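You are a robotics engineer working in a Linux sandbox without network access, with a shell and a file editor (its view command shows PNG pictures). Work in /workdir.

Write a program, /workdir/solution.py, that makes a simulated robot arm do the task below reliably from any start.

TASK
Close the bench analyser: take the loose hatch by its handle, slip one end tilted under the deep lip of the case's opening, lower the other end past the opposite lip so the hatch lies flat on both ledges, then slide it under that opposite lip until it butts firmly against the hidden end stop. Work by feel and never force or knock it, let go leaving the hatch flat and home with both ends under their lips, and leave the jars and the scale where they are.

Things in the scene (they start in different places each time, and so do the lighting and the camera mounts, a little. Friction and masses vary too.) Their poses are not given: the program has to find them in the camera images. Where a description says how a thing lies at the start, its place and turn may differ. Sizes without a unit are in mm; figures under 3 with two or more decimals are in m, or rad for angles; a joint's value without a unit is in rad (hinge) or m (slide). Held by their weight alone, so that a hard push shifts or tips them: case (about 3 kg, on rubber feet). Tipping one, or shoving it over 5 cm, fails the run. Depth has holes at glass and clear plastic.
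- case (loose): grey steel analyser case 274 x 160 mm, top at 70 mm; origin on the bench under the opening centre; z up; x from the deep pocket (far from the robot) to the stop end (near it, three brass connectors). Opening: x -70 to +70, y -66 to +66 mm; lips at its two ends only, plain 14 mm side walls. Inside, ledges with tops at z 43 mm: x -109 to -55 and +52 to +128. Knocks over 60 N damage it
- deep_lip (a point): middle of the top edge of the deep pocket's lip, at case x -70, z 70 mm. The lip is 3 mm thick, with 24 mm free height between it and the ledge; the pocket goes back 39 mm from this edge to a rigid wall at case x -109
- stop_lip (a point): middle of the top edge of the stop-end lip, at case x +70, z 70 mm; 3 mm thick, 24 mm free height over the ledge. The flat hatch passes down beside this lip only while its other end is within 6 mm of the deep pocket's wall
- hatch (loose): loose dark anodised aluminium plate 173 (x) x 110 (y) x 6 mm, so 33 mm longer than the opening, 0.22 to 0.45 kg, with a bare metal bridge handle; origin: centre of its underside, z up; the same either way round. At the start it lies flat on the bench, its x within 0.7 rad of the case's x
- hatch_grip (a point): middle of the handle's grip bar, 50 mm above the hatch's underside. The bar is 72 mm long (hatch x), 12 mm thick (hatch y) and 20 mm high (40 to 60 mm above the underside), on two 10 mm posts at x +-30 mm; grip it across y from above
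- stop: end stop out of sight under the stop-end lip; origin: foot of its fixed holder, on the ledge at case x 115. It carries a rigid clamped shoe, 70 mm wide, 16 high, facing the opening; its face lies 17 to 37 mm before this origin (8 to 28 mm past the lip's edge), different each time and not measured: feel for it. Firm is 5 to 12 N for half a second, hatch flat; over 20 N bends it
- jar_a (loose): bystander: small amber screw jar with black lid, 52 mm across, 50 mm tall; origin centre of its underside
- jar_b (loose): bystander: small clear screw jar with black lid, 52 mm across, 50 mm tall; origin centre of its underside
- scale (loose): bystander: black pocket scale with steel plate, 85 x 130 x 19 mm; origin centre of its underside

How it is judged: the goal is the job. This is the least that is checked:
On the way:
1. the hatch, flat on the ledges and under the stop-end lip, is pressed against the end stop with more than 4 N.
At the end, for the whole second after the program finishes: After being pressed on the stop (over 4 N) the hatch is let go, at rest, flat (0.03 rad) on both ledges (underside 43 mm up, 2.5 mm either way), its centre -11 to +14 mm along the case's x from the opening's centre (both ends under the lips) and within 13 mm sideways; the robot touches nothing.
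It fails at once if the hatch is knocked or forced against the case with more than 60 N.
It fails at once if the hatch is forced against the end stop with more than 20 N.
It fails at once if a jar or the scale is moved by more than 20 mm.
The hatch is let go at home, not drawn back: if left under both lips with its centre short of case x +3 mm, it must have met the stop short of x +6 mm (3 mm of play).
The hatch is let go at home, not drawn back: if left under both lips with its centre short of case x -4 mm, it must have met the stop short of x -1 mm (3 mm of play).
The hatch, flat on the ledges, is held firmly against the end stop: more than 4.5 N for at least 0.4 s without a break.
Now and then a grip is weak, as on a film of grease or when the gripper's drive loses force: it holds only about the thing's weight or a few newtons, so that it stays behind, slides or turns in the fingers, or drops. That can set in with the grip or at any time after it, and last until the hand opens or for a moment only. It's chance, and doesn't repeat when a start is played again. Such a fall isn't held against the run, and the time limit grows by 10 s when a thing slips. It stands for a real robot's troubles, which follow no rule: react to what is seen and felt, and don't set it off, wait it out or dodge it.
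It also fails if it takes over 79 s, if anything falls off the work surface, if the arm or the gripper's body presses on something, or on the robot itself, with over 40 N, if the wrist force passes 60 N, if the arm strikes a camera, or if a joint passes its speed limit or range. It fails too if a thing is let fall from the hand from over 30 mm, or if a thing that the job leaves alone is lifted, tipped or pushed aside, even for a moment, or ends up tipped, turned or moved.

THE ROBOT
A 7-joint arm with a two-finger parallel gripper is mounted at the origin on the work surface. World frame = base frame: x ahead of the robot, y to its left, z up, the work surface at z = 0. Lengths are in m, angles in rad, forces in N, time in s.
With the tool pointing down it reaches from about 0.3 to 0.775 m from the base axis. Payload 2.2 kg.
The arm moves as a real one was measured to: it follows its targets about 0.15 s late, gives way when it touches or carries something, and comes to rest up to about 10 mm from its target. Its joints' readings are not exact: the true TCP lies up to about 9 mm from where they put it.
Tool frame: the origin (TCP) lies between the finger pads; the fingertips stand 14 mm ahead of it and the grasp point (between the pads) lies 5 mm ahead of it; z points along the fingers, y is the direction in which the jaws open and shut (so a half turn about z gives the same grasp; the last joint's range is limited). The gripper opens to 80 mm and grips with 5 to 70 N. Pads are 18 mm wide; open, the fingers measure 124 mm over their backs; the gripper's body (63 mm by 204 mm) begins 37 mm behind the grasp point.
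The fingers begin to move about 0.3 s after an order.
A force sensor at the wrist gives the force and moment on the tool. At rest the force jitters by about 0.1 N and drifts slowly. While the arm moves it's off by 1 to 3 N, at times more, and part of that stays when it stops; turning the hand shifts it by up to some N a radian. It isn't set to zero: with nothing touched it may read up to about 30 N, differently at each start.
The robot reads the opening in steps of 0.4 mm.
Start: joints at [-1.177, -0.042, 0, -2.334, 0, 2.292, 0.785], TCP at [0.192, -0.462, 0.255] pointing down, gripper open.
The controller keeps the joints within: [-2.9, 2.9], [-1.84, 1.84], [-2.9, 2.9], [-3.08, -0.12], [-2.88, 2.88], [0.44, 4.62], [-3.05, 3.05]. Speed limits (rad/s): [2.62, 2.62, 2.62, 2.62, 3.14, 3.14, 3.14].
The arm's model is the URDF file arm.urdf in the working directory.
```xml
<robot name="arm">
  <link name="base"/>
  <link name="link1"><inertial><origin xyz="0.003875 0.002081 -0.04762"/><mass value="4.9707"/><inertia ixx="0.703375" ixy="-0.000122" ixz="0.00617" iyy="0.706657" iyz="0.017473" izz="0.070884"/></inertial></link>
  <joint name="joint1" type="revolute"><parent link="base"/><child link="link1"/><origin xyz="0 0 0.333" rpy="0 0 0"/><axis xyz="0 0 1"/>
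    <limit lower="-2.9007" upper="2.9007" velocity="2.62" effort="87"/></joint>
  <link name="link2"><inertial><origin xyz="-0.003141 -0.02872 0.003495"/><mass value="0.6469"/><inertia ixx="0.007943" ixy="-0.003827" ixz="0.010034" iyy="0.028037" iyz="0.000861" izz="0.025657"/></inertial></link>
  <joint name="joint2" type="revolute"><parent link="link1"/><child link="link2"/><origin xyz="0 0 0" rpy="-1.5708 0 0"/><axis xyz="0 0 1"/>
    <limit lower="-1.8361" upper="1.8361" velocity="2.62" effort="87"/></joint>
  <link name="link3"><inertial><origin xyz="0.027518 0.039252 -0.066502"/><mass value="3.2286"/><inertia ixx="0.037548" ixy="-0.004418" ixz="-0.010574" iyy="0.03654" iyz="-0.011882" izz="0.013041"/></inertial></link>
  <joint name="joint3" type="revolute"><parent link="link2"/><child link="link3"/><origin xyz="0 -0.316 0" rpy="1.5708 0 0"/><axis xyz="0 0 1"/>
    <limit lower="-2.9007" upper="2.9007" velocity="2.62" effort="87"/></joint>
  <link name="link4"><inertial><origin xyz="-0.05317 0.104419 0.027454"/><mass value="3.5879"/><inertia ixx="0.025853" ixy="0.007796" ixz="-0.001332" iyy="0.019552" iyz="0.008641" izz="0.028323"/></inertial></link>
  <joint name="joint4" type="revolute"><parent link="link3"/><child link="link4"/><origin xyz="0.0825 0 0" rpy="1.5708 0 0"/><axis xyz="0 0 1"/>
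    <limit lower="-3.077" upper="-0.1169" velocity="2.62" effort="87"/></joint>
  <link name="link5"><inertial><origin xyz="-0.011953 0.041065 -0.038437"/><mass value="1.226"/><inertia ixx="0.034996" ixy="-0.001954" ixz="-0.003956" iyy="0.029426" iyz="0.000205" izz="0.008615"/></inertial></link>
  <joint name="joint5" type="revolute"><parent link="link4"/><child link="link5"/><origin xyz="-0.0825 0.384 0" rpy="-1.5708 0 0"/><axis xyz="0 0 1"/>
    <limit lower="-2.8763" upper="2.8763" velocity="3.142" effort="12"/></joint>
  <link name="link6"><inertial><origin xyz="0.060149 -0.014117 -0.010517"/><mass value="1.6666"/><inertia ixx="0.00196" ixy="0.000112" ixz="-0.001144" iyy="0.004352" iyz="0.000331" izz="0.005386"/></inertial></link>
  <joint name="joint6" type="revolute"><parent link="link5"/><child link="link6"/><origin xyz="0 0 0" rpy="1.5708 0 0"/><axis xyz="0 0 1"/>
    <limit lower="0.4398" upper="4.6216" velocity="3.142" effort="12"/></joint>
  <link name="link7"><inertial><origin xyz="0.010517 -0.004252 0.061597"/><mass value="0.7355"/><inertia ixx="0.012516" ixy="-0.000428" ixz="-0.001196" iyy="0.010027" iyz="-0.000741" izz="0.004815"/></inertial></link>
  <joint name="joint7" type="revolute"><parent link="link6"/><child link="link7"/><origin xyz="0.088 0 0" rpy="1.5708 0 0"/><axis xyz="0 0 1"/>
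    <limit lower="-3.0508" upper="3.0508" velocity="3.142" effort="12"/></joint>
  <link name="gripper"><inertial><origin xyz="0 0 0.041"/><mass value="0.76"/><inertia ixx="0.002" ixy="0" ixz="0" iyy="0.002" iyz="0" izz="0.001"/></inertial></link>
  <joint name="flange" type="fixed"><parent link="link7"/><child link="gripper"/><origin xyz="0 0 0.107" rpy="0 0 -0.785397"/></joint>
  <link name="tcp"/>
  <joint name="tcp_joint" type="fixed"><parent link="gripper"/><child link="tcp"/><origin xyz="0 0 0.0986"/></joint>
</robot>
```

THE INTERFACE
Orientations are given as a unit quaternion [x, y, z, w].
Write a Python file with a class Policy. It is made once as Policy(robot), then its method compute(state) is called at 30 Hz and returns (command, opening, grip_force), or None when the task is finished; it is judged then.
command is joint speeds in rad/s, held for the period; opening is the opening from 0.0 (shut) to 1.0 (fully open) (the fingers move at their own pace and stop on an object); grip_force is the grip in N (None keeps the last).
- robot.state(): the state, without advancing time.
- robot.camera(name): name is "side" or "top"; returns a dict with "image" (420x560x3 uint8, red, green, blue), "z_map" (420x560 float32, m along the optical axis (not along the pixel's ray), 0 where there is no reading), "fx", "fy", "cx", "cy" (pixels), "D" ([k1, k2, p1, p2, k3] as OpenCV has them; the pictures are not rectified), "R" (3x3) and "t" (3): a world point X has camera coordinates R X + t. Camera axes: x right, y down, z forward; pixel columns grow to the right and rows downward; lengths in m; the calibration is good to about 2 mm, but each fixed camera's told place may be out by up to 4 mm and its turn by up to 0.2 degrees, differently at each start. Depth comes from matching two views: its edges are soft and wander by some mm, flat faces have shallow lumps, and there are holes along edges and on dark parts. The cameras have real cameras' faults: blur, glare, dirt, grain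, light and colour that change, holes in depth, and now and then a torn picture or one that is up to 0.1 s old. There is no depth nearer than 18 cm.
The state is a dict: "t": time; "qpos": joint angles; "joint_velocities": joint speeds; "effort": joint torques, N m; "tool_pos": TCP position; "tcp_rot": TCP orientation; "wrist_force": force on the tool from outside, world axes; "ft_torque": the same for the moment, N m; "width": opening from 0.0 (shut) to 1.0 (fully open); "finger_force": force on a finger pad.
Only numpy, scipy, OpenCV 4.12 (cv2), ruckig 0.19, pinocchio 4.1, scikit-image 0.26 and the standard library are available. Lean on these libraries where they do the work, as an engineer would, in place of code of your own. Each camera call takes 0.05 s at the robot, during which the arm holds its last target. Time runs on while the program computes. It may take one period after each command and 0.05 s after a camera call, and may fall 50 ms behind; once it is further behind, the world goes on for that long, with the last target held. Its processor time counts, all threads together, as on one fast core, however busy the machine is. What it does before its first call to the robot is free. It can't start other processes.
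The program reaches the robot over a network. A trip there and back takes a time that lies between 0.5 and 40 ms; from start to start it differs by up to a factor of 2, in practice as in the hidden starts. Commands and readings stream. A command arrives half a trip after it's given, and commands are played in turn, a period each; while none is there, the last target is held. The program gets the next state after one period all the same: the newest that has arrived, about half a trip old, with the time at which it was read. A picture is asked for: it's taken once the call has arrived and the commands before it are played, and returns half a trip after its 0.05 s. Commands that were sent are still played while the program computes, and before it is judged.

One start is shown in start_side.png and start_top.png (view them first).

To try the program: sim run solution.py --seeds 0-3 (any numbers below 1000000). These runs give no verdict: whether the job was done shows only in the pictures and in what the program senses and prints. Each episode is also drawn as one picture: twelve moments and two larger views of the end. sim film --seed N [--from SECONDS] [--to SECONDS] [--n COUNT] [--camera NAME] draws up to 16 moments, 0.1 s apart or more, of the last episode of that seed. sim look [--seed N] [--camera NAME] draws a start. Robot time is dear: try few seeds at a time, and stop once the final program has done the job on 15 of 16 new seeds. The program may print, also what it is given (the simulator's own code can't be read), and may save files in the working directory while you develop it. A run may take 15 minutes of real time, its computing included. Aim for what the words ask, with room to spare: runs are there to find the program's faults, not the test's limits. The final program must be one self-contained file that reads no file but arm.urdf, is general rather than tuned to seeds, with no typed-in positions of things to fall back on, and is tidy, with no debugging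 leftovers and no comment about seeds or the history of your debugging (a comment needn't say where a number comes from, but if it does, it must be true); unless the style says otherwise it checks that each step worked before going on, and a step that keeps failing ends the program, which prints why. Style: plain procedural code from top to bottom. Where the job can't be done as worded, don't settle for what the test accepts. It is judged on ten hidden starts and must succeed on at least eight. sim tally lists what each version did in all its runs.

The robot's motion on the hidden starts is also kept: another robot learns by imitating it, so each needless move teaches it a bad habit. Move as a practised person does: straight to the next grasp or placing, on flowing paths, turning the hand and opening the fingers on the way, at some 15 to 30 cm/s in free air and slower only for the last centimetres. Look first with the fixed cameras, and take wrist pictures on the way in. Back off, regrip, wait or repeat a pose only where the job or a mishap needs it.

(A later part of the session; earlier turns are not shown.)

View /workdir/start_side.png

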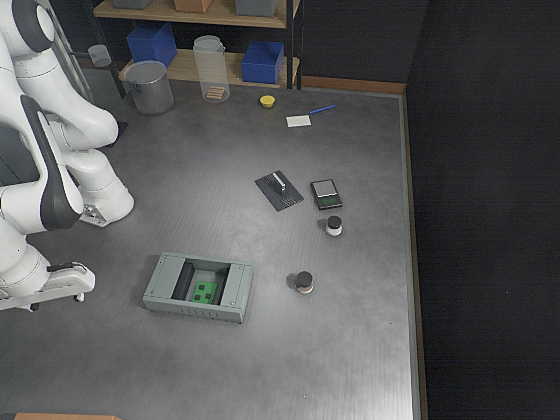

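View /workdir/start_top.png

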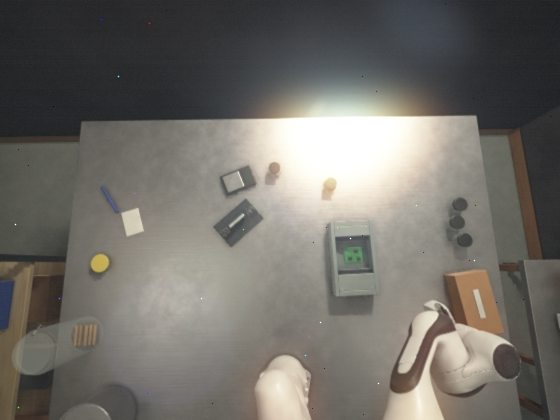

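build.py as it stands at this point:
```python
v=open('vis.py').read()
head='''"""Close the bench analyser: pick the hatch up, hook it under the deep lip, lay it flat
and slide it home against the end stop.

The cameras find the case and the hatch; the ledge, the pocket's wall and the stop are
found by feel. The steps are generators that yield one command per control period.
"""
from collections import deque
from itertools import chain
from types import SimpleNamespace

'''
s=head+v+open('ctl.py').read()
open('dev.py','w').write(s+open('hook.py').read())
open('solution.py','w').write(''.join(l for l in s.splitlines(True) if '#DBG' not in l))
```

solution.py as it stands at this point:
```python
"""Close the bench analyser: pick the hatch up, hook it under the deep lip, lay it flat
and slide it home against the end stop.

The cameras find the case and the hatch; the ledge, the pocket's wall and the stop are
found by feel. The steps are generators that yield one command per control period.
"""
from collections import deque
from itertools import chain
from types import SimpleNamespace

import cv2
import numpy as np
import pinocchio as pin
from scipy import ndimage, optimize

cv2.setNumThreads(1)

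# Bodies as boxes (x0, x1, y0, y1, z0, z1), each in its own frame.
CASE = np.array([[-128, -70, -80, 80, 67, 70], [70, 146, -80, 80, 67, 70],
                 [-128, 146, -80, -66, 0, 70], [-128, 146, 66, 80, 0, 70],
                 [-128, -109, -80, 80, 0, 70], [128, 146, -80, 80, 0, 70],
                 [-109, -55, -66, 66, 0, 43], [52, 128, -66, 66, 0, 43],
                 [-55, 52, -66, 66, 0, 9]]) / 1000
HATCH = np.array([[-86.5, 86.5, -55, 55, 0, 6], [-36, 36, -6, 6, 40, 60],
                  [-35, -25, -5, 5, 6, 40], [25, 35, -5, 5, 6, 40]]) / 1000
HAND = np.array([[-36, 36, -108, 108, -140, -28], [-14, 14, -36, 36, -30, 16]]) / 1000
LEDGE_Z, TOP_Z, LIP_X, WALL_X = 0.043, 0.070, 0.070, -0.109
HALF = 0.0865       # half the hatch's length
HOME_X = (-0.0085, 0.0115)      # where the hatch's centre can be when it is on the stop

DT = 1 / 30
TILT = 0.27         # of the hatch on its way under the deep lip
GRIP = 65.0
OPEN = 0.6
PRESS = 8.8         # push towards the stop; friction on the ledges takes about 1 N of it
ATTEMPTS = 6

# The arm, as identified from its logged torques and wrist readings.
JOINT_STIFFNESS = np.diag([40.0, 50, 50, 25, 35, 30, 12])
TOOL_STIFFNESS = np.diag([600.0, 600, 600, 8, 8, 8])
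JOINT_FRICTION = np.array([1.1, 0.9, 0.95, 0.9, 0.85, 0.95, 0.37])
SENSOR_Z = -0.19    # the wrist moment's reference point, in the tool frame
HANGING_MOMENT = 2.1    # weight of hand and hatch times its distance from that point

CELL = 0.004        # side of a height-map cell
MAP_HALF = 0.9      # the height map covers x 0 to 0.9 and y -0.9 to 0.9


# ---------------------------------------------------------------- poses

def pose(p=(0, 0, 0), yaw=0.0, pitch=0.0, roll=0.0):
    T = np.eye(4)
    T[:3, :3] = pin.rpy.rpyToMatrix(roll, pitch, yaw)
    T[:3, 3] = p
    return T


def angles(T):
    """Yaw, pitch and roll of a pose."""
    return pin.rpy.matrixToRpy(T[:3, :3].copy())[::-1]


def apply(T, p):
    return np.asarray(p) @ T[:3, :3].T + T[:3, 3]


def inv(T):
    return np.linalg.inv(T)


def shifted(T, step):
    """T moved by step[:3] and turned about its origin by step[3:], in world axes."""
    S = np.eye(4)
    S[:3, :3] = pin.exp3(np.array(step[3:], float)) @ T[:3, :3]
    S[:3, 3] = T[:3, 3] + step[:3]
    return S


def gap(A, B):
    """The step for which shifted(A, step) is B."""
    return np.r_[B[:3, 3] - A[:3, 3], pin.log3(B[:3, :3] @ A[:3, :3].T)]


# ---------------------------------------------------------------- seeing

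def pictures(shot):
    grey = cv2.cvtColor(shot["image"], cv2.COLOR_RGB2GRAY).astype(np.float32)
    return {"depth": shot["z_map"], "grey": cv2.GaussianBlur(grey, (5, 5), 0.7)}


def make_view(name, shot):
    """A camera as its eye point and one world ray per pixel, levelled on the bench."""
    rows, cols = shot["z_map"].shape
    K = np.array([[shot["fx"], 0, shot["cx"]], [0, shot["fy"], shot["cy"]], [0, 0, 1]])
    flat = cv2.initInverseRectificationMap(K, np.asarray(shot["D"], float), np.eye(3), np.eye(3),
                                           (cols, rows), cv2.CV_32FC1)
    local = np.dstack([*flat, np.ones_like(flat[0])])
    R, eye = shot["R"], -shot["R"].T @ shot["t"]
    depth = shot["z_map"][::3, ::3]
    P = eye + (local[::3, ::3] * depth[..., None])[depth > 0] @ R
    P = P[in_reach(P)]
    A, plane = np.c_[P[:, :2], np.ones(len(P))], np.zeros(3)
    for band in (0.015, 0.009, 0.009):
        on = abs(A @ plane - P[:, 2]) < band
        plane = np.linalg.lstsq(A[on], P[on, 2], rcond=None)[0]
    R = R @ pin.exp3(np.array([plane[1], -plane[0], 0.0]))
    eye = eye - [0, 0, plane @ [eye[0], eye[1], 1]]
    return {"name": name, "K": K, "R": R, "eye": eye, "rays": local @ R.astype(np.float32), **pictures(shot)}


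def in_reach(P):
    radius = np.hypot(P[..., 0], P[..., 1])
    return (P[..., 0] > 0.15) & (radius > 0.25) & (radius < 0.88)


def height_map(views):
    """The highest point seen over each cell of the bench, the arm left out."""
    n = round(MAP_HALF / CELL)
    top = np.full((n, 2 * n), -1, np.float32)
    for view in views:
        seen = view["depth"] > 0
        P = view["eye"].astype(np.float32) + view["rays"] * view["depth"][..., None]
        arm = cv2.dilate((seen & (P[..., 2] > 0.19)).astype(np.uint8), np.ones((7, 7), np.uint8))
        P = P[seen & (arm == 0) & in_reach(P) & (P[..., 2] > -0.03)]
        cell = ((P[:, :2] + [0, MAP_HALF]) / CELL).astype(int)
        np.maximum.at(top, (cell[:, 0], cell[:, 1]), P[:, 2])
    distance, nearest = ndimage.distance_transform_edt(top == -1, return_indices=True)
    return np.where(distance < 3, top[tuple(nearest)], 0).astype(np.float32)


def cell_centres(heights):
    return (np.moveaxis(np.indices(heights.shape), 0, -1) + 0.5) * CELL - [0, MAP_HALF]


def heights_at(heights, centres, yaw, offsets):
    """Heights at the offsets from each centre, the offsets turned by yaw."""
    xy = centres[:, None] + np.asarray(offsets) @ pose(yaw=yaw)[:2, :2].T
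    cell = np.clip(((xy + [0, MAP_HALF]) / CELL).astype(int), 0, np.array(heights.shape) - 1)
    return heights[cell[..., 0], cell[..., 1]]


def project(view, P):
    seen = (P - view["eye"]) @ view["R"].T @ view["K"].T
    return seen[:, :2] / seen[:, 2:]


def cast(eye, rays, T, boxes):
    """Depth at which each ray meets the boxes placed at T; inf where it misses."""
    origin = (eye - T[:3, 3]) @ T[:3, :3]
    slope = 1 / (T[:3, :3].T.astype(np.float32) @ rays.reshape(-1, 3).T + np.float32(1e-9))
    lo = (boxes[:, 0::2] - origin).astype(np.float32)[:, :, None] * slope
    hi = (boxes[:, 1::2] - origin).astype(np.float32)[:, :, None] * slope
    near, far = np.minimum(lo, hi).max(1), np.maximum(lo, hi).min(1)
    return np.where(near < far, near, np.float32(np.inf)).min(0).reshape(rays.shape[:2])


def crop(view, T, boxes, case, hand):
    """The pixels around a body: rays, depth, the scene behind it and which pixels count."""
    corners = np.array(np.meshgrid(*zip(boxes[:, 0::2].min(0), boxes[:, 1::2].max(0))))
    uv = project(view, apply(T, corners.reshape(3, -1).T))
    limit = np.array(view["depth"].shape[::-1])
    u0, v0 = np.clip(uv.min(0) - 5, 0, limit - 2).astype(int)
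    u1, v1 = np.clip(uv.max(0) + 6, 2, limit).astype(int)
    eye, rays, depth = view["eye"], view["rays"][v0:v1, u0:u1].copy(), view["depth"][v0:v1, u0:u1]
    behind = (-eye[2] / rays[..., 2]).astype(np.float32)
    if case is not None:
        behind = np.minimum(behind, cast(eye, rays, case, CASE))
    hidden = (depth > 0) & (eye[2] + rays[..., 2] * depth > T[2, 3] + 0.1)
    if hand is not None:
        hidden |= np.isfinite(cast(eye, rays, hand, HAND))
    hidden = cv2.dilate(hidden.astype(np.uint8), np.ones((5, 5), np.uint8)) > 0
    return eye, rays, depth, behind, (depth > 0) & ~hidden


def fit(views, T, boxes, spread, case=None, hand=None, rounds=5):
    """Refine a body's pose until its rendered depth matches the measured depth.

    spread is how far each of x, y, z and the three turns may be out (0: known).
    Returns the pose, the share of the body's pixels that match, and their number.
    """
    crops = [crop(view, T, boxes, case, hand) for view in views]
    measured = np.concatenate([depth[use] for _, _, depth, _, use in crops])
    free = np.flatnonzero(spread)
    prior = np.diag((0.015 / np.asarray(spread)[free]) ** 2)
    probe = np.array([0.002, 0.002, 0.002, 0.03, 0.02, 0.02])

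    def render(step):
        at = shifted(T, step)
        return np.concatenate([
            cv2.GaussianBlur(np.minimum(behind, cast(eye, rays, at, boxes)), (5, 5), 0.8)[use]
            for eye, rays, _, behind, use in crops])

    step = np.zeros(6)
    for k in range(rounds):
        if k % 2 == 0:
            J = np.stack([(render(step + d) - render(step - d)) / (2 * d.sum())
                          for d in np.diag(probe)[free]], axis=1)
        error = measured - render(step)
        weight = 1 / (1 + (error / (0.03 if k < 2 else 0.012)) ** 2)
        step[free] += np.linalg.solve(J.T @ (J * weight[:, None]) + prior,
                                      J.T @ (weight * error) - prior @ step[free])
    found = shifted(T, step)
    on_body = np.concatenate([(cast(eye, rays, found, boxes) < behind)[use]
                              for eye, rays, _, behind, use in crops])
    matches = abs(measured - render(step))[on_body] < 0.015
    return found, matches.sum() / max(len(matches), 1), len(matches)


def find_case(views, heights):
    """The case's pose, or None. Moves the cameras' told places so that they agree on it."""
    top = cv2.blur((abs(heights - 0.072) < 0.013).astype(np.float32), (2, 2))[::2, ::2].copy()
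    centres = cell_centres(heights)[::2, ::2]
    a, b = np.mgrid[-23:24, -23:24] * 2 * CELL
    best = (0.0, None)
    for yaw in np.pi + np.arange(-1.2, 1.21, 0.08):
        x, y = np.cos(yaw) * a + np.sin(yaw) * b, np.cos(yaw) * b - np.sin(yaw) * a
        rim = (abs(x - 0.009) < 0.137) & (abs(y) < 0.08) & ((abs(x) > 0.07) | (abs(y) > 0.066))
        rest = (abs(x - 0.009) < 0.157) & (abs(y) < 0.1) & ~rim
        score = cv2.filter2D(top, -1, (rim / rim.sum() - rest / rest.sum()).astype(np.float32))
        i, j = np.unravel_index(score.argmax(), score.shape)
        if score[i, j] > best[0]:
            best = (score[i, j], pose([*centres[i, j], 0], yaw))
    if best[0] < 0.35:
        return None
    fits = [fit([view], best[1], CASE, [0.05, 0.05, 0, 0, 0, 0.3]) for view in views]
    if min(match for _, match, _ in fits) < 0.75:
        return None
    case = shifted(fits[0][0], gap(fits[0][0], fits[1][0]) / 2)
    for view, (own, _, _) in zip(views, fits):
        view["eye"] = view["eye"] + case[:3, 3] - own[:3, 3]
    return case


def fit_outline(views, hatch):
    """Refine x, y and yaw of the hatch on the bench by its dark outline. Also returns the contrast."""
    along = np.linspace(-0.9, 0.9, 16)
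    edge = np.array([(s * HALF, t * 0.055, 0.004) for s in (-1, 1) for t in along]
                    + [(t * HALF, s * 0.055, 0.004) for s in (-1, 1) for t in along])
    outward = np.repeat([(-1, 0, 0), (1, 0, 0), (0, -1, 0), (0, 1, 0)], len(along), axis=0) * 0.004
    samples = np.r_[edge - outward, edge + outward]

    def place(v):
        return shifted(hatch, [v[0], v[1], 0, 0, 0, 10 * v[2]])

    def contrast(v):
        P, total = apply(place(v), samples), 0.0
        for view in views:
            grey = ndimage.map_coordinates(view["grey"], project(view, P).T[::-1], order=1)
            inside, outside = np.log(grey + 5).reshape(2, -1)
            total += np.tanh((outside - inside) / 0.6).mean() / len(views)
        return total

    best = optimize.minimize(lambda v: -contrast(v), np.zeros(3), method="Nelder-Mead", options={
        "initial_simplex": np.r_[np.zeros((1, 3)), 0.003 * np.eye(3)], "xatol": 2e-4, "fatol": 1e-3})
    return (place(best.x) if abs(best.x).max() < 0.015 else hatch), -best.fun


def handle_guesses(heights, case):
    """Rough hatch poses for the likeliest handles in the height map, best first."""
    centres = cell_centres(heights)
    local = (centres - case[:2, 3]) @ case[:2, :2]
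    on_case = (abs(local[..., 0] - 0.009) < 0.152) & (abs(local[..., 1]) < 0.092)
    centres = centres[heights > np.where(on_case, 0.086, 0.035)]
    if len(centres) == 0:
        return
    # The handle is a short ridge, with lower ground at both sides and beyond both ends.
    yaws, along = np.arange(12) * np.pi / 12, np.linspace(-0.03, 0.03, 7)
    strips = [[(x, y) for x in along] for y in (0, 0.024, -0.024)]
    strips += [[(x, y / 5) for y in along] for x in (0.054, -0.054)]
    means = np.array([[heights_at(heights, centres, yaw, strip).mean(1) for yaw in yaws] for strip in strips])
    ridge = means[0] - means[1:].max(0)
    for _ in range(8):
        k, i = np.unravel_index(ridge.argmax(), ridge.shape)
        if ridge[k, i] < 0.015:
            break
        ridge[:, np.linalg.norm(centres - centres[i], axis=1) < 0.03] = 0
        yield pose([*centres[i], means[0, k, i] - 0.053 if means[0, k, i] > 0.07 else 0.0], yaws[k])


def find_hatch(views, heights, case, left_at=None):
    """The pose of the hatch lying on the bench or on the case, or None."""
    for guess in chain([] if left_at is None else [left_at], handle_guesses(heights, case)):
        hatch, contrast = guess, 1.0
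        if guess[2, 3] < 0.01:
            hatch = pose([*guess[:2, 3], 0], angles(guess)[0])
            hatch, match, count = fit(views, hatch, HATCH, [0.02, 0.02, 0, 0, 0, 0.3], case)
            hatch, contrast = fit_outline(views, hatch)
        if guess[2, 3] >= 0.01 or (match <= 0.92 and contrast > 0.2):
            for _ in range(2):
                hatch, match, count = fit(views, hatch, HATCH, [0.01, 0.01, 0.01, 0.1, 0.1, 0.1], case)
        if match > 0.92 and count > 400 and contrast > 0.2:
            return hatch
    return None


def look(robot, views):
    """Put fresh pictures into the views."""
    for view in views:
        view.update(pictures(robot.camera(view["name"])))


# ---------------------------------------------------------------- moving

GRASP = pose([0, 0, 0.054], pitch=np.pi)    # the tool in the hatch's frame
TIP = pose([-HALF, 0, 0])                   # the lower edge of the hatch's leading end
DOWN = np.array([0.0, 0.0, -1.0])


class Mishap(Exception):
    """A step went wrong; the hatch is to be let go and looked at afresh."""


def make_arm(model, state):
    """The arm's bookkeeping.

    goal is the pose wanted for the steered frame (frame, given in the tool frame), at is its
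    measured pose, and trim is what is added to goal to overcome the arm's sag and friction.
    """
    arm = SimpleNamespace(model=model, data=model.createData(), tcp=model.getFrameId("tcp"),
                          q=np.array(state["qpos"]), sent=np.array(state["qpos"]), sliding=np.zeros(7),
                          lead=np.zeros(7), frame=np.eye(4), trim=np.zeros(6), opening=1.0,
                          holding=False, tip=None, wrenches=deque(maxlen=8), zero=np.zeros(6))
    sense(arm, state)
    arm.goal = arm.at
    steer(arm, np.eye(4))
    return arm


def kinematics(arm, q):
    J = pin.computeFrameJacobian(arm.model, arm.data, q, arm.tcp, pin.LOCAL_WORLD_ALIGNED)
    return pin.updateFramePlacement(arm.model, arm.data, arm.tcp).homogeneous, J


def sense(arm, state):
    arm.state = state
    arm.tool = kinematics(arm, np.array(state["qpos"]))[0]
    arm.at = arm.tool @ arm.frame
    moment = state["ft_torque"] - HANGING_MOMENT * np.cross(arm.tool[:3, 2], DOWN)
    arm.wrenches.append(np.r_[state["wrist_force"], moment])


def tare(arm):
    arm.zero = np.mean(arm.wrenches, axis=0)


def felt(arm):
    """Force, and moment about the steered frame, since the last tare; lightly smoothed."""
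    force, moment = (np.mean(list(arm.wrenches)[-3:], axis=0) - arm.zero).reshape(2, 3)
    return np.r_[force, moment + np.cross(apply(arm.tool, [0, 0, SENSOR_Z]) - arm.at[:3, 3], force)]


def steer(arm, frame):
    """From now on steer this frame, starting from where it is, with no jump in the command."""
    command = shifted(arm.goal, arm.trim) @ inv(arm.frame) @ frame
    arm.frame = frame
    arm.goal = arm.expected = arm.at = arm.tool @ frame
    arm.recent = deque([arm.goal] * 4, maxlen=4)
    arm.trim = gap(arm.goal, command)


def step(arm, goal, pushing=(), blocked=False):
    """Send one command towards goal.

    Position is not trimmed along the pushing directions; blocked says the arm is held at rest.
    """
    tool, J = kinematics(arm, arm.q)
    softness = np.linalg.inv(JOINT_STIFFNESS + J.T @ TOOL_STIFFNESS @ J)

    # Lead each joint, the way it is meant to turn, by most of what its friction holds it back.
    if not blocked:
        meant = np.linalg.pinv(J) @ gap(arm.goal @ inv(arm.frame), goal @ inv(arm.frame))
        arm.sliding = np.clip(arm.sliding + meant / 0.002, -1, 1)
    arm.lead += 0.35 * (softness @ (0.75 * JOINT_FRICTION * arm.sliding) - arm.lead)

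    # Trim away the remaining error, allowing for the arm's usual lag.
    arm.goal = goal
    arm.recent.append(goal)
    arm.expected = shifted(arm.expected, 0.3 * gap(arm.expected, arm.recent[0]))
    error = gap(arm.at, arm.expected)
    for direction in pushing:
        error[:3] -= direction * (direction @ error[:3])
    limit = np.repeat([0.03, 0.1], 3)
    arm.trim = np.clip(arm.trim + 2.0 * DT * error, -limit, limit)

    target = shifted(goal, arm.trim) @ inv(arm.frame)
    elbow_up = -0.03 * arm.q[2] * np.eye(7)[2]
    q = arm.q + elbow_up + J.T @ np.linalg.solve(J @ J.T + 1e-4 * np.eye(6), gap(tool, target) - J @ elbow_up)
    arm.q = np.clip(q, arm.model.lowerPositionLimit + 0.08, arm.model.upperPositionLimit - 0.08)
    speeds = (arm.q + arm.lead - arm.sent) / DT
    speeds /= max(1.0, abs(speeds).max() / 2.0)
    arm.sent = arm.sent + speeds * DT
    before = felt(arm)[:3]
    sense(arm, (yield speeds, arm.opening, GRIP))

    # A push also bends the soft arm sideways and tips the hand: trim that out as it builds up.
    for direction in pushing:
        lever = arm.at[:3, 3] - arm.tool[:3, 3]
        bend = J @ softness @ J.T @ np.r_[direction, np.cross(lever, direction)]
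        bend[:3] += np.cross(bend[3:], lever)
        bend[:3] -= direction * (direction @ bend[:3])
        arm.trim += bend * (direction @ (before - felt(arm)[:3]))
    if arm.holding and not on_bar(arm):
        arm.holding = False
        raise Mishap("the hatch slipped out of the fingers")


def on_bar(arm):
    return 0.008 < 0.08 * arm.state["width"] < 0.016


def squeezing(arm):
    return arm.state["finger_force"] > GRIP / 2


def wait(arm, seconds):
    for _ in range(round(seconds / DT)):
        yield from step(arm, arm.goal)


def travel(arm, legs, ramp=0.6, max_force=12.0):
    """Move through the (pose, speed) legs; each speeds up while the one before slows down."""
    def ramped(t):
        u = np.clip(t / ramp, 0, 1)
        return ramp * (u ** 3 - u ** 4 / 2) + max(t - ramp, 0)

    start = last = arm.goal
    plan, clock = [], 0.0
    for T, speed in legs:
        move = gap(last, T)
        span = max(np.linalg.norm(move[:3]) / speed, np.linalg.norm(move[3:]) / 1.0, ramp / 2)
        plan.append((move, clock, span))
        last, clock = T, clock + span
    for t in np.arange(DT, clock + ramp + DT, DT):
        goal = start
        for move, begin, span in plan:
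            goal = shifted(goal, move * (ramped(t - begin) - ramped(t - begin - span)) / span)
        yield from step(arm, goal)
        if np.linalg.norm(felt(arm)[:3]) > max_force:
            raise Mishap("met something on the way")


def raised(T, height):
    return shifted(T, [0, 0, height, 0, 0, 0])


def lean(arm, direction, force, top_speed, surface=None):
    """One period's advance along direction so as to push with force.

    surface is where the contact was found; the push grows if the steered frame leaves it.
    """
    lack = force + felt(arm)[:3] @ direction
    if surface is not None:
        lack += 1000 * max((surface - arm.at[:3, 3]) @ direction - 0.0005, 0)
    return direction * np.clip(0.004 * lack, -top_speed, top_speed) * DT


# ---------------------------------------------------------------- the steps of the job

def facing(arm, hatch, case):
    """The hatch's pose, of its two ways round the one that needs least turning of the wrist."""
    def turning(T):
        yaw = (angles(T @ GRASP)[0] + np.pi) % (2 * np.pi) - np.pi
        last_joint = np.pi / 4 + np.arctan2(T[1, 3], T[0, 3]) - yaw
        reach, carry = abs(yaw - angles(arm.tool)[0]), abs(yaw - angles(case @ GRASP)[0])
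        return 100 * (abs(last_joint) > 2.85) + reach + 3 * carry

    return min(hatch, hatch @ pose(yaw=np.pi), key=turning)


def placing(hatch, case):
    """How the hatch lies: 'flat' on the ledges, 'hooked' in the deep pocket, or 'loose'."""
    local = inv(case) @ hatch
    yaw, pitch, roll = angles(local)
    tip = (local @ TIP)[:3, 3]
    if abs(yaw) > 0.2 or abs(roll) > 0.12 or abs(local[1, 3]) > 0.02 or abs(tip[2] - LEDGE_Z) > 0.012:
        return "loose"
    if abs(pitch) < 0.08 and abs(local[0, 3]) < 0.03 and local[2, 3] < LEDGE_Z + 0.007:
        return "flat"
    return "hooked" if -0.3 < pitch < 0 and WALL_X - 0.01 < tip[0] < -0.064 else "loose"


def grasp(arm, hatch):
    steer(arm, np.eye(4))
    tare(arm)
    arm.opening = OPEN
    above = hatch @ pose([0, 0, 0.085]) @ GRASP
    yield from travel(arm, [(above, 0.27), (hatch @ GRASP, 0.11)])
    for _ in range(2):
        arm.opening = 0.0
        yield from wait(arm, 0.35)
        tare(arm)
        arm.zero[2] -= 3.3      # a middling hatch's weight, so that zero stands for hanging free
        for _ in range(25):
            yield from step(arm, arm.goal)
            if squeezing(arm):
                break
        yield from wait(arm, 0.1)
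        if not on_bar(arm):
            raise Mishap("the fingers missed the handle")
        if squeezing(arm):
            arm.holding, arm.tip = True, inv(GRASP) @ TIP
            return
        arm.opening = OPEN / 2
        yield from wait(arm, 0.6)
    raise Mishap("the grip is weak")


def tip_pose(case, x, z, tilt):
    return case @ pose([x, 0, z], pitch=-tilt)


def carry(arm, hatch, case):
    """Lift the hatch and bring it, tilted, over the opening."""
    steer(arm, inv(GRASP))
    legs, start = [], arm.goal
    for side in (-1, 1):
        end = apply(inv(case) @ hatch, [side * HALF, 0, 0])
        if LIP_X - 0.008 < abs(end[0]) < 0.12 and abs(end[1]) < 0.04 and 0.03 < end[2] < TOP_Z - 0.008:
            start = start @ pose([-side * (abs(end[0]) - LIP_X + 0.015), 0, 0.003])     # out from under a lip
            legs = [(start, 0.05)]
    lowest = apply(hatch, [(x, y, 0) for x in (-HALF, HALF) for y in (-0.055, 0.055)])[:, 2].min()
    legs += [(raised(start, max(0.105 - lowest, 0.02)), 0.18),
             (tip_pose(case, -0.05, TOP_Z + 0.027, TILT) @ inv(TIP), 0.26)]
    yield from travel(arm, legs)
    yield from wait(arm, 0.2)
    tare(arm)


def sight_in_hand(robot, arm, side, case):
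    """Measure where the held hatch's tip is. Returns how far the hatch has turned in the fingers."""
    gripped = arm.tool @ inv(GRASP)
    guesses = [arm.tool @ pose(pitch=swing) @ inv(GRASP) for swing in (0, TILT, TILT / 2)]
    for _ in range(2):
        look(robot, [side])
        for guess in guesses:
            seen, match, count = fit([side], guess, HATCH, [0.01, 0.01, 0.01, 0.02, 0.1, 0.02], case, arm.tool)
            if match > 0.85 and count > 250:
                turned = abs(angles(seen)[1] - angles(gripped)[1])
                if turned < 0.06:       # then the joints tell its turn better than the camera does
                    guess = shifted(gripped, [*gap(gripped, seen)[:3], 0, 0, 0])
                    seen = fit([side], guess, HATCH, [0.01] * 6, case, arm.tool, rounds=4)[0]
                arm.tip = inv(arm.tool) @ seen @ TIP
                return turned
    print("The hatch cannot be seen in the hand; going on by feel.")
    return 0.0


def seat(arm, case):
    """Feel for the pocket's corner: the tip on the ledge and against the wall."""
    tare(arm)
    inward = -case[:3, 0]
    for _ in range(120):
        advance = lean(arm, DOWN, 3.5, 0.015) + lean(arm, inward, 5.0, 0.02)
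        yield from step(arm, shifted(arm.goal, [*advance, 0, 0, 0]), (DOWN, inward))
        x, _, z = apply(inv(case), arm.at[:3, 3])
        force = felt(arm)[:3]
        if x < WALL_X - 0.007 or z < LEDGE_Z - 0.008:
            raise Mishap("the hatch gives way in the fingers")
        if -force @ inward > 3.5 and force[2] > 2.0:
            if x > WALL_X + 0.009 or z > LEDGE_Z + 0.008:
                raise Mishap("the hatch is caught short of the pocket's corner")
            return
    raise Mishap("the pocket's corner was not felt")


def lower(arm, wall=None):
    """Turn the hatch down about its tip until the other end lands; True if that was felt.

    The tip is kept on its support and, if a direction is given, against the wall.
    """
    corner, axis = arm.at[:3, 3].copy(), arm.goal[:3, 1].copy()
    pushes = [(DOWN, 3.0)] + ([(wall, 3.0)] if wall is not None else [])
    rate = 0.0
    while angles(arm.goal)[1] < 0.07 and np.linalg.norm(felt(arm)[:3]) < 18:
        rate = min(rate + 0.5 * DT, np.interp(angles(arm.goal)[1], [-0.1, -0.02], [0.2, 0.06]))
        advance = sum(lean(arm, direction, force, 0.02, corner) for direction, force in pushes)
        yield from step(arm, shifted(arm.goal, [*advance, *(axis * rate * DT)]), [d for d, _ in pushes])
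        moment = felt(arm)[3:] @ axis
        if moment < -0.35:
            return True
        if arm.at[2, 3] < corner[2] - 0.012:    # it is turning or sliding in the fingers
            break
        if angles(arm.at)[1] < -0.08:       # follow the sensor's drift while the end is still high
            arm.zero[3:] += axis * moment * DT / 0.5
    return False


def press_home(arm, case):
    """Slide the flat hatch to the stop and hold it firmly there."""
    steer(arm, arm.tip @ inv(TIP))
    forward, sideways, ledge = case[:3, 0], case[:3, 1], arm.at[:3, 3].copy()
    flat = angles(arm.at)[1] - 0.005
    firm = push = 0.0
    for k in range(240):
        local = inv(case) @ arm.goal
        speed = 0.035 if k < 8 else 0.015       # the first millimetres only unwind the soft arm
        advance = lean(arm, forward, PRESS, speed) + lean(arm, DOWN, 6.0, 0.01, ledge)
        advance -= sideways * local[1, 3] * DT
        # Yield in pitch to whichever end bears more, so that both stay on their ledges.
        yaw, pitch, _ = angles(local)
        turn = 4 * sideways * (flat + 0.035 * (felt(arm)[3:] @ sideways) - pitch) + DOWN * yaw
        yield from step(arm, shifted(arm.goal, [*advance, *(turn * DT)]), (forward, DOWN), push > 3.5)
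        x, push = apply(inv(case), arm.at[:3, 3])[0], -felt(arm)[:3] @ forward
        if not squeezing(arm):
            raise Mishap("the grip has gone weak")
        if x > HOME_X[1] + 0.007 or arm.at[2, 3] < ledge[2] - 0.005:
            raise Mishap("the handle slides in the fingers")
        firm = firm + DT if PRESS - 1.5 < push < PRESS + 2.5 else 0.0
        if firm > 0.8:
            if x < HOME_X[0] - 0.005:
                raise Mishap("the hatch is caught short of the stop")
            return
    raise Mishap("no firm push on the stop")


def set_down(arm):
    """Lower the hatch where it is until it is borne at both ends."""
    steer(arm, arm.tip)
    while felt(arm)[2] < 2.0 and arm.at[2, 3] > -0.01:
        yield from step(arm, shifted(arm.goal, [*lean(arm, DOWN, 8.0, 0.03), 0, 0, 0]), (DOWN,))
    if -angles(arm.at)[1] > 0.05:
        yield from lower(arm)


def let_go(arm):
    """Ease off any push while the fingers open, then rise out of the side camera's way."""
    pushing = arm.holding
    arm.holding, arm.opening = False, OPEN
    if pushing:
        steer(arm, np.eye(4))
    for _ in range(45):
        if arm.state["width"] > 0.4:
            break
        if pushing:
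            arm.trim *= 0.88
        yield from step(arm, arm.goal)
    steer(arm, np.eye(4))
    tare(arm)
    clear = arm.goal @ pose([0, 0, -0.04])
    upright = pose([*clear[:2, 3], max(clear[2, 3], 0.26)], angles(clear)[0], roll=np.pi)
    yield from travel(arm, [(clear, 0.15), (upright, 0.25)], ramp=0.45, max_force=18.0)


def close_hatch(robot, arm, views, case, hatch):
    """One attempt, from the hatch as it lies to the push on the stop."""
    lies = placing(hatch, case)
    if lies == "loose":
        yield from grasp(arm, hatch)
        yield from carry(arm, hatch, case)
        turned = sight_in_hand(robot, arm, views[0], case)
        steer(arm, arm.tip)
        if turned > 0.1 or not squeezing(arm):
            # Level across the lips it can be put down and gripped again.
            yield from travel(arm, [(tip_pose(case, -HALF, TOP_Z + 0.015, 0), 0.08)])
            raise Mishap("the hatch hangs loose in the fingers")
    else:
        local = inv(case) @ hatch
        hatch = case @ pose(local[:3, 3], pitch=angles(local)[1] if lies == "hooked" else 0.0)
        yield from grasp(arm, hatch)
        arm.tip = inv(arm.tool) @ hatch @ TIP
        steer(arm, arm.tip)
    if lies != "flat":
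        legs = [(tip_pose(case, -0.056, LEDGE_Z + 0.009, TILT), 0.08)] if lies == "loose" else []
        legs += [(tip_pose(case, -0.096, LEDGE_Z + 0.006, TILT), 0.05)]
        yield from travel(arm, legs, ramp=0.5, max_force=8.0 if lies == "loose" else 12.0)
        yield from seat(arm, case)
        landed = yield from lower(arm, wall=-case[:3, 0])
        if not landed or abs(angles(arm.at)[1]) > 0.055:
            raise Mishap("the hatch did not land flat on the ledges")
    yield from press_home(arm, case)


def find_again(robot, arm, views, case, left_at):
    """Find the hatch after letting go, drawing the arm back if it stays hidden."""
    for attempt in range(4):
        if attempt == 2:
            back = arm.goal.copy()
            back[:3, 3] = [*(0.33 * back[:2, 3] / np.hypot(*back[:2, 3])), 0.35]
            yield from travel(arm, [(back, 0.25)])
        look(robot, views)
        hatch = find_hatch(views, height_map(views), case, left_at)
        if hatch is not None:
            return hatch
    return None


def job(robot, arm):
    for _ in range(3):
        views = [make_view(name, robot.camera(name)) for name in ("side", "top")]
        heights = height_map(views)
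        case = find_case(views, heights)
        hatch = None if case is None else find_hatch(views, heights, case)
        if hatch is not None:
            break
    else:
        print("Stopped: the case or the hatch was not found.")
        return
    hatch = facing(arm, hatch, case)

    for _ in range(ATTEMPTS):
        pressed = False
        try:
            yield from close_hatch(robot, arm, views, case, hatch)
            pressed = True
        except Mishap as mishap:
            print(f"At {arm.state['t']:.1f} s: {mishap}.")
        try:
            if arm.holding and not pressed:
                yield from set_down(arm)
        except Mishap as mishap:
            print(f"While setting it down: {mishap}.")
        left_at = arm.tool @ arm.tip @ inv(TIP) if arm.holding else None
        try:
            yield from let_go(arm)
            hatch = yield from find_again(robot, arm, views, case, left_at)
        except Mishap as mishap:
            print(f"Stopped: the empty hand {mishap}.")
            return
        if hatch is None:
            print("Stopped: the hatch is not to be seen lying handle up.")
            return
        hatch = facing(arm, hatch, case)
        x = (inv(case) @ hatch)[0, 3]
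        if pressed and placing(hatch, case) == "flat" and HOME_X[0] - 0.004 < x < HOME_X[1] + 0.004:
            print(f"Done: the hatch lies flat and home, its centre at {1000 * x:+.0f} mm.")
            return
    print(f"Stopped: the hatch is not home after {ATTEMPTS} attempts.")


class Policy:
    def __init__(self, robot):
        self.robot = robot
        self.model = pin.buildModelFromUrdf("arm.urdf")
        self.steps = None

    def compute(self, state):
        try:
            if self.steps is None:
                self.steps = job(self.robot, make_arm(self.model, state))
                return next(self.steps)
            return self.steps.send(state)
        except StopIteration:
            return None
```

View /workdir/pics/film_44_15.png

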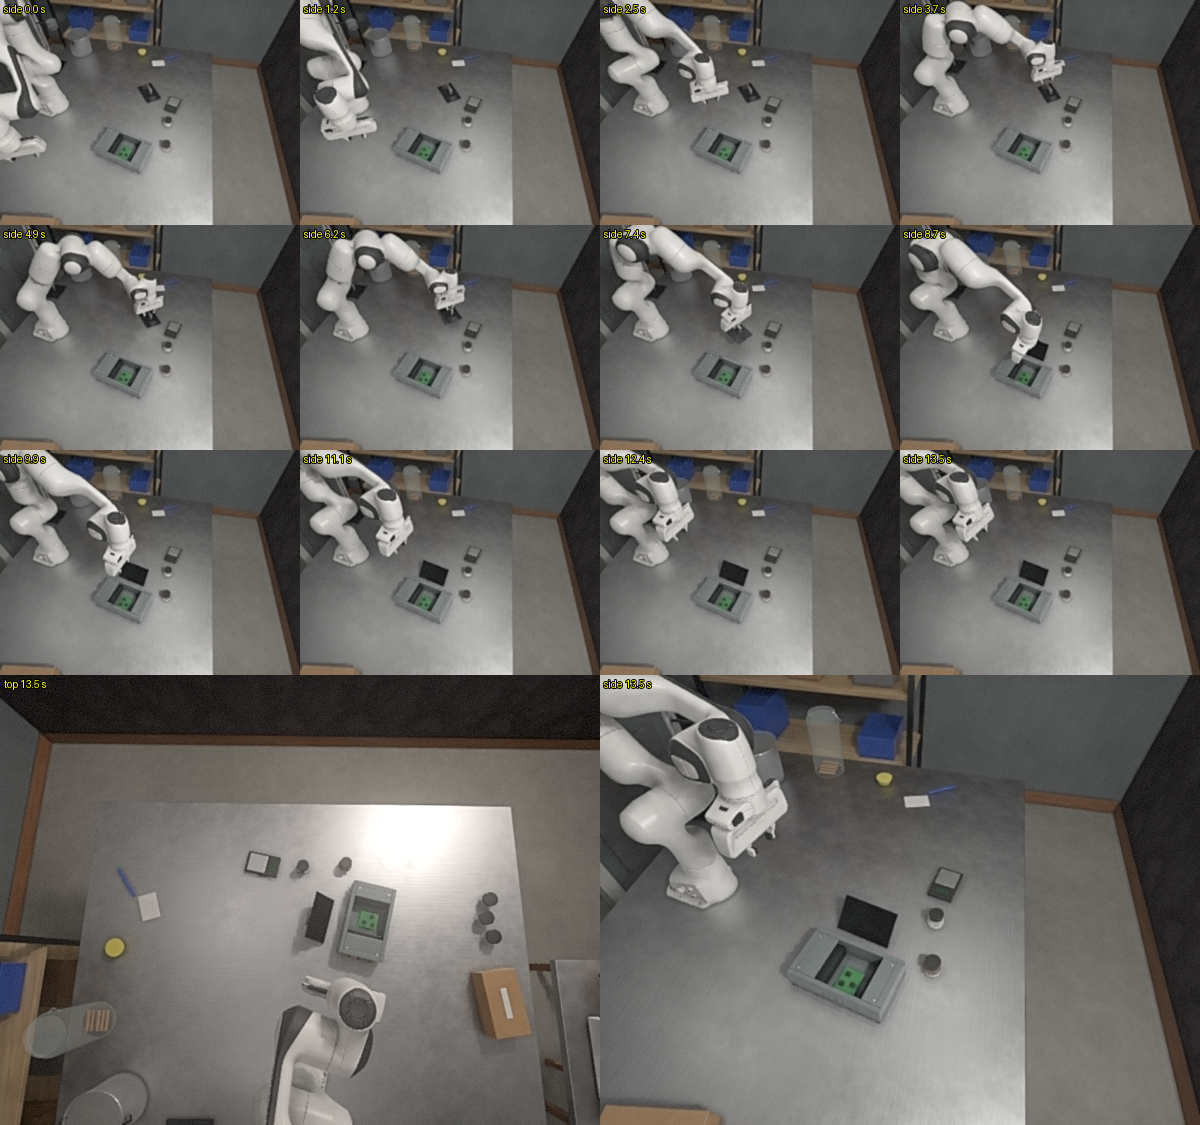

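```bash
cd /workdir; python3 - <<'E'
import re
s=open('vis.py').read()
s=re.sub(r'\bstep\b','move',s).replace("# The arm, as identified from its logged torques and wrist readings.","# The arm, in round figures identified from its torque and wrist readings.")
s=s.replace("HANGING_MOMENT = 2.1    #","HANGING_MOMENT = 2.1    #").replace("SENSOR_Z = -0.19    #","SENSOR_Z = -0.19        #")
open('vis.py','w').write(s)
s=open('ctl.py').read()
s=s.replace("reach, carry = abs","empty, loaded = abs").replace("+ reach + 3 * carry","+ empty + 3 * loaded")
s=s.replace('''def grasp(arm, hatch):
''','''def grasp(arm, hatch):
    """Reach for the handle and close on it, closing once more if the grip is weak."""
''').replace('''def job(robot, arm):
''','''def job(robot, arm):
    """Look, close the hatch, let go and check; after a mishap go on from where the hatch lies."""
''').replace("pose, of its two ways round the one that needs least turning of the wrist.","pose, taken the way round that needs least turning of the wrist.")
open('ctl.py','w').write(s)
E
python3 build.py; grep -n "DBG\|LOG\|tag\b\|seed" solution.py; sim run solution.py --seeds 100-107 | grep -v 'drawn\|printed'
```

```text
seed 100: ran (21.73 s, 0.17 s of it while the program computed)
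  peaks (forces smoothed over 0.04 s; joint_speed as a share of its limit): {'wrist_N': 9.95, 'joint_speed': 0.4}
    Done: the hatch lies flat and home, its centre at +2 mm.
seed 101: ran (19.92 s, 0.17 s of it while the program computed)
  peaks (forces smoothed over 0.04 s; joint_speed as a share of its limit): {'wrist_N': 9.36, 'joint_speed': 0.33}
    Done: the hatch lies flat and home, its centre at +4 mm.
seed 102: ran (19.91 s, 0.18 s of it while the program computed)
  peaks (forces smoothed over 0.04 s; joint_speed as a share of its limit): {'wrist_N': 8.2, 'joint_speed': 0.29}
    Done: the hatch lies flat and home, its centre at -4 mm.
seed 103: ran (19.63 s, 0.17 s of it while the program computed)
  peaks (forces smoothed over 0.04 s; joint_speed as a share of its limit): {'wrist_N': 10.23, 'joint_speed': 0.44}
    Done: the hatch lies flat and home, its centre at +1 mm.
seed 104: ran (20.85 s, 0.15 s of it while the program computed)
  peaks (forces smoothed over 0.04 s; joint_speed as a share of its limit): {'wrist_N': 8.9, 'joint_speed': 0.26}
    Done: the hatch lies flat and home, its centre at -0 mm.
seed 105: ran (24.98 s, 0.15 s of it while the program computed)
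  peaks (forces smoothed over 0.04 s; joint_speed as a share of its limit): {'wrist_N': 9.09, 'joint_speed': 0.49}
    At 5.5 s: the hatch slipped out of the fingers.
    Done: the hatch lies flat and home, its centre at -5 mm.
seed 106: ran (19.92 s, 0.13 s of it while the program computed)
  peaks (forces smoothed over 0.04 s; joint_speed as a share of its limit): {'wrist_N': 10.0, 'joint_speed': 0.29}
    Done: the hatch lies flat and home, its centre at -3 mm.
seed 107: ran (20.52 s, 0.17 s of it while the program computed)
  peaks (forces smoothed over 0.04 s; joint_speed as a share of its limit): {'wrist_N': 9.03, 'joint_speed': 0.3}
    Done: the hatch lies flat and home, its centre at -6 mm.
8 run
```

```bash
cd /workdir; sim run solution.py --seeds 108-115 | grep -v 'printed'; python3 - <<'E'
import cv2,glob,numpy as np
ims=[]
for s in range(100,116):
    f=sorted(glob.glob(f'/workdir/pics/film_*_{s}.png'))[-1];im=cv2.imread(f)[675+110:675+400,600+130:600+450].copy()
    im=cv2.resize(im,None,fx=1.4,fy=1.4,interpolation=cv2.INTER_CUBIC);cv2.putText(im,str(s),(5,395),0,.7,(0,255,255),2);ims.append(im)
cv2.imwrite('/workdir/o.png',np.vstack([np.hstack(ims[i:i+4]) for i in range(0,16,4)]))
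E
sim tally | tail -8
```

View /workdir/o.png

```text
seed 108: ran (19.63 s, 0.17 s of it while the program computed)
  peaks (forces smoothed over 0.04 s; joint_speed as a share of its limit): {'wrist_N': 9.32, 'joint_speed': 0.25}
    Done: the hatch lies flat and home, its centre at -6 mm.
seed 109: ran (19.1 s, 0.17 s of it while the program computed)
  peaks (forces smoothed over 0.04 s; joint_speed as a share of its limit): {'wrist_N': 10.3, 'joint_speed': 0.2}
    Done: the hatch lies flat and home, its centre at -2 mm.
seed 110: ran (20.09 s, 0.17 s of it while the program computed)
  peaks (forces smoothed over 0.04 s; joint_speed as a share of its limit): {'wrist_N': 8.48, 'joint_speed': 0.28}
    Done: the hatch lies flat and home, its centre at +2 mm.
seed 111: ran (21.92 s, 0.19 s of it while the program computed)
  peaks (forces smoothed over 0.04 s; joint_speed as a share of its limit): {'wrist_N': 9.86, 'joint_speed': 0.33}
    Done: the hatch lies flat and home, its centre at +11 mm.
seed 112: ran (20.08 s, 0.16 s of it while the program computed)
  peaks (forces smoothed over 0.04 s; joint_speed as a share of its limit): {'wrist_N': 10.34, 'joint_speed': 0.23}
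    Done: the hatch lies flat and home, its centre at -4 mm.
seed 113: ran (19.37 s, 0.15 s of it while the program computed)
  peaks (forces smoothed over 0.04 s; joint_speed as a share of its limit): {'wrist_N': 8.77, 'joint_speed': 0.25}
    Done: the hatch lies flat and home, its centre at -8 mm.
seed 114: ran (18.85 s, 0.16 s of it while the program computed)
  peaks (forces smoothed over 0.04 s; joint_speed as a share of its limit): {'wrist_N': 10.98, 'joint_speed': 0.26}
    Done: the hatch lies flat and home, its centre at +1 mm.
seed 115: ran (19.61 s, 0.15 s of it while the program computed)
  peaks (forces smoothed over 0.04 s; joint_speed as a share of its limit): {'wrist_N': 10.45, 'joint_speed': 0.22}
    Done: the hatch lies flat and home, its centre at -3 mm.
seed 108 drawn, picture: /workdir/pics/film_60_108.png
seed 109 drawn, picture: /workdir/pics/film_60_109.png
seed 110 drawn, picture: /workdir/pics/film_60_110.png
seed 111 drawn, picture: /workdir/pics/film_60_111.png
seed 112 drawn, picture: /workdir/pics/film_60_112.png
seed 113 drawn, picture: /workdir/pics/film_60_113.png
seed 114 drawn, picture: /workdir/pics/film_60_114.png
seed 115 drawn, picture: /workdir/pics/film_60_115.png
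8 run
version 9, dev.py: 8 runs, on seeds 20-27; peak wrist force 35 N, highest fall 0 mm, largest shift of a thing to be left alone 0 mm
version 10, dev.py: 1 runs, on seeds 22; peak wrist force 9 N, highest fall 0 mm, largest shift of a thing to be left alone 0 mm
version 11, i1.py: 1 runs, on seeds 11; peak wrist force 10 N, highest fall 34 mm, largest shift of a thing to be left alone 0 mm
version 12, i2.py: 1 runs, on seeds 12; peak wrist force 9 N, highest fall 37 mm, largest shift of a thing to be left alone 0 mm
version 13, i3.py: 1 runs, on seeds 13; peak wrist force 10 N, highest fall 4 mm, largest shift of a thing to be left alone 0 mm
version 14, i4.py: 1 runs, on seeds 14; peak wrist force 10 N, highest fall 0 mm, largest shift of a thing to be left alone 0 mm
version 15, i1.py: 2 runs, on seeds 15-16; peak wrist force 8 N, highest fall 26 mm, largest shift of a thing to be left alone 0 mm
version 16, solution.py as it stands: 16 runs, on seeds 100-115; peak wrist force 11 N, highest fall 0 mm, largest shift of a thing to be left alone 0 mm
```

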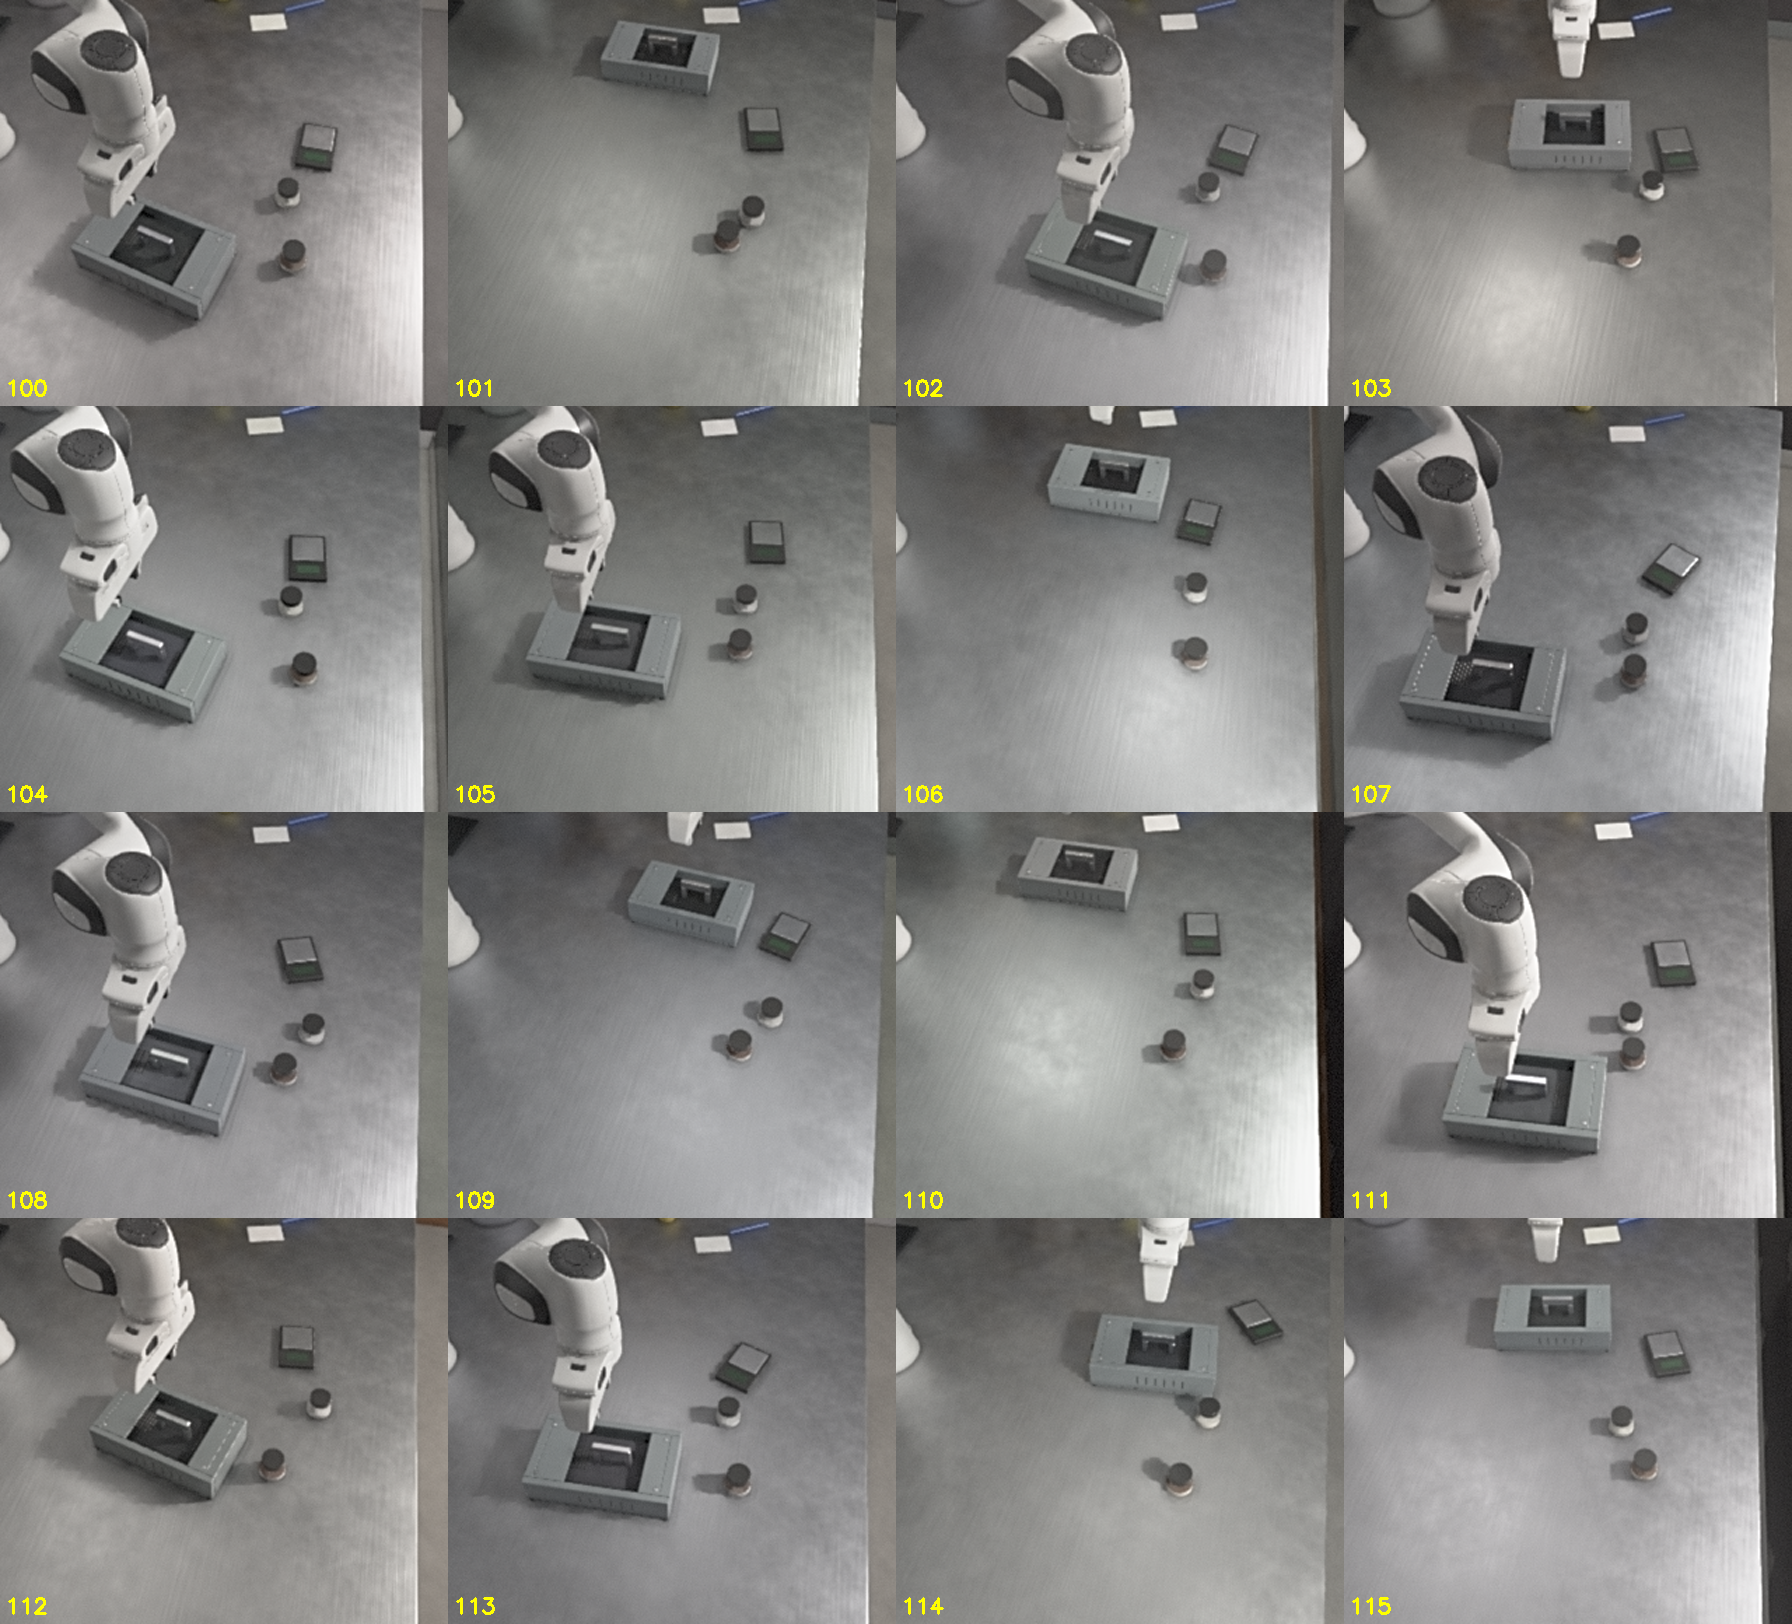

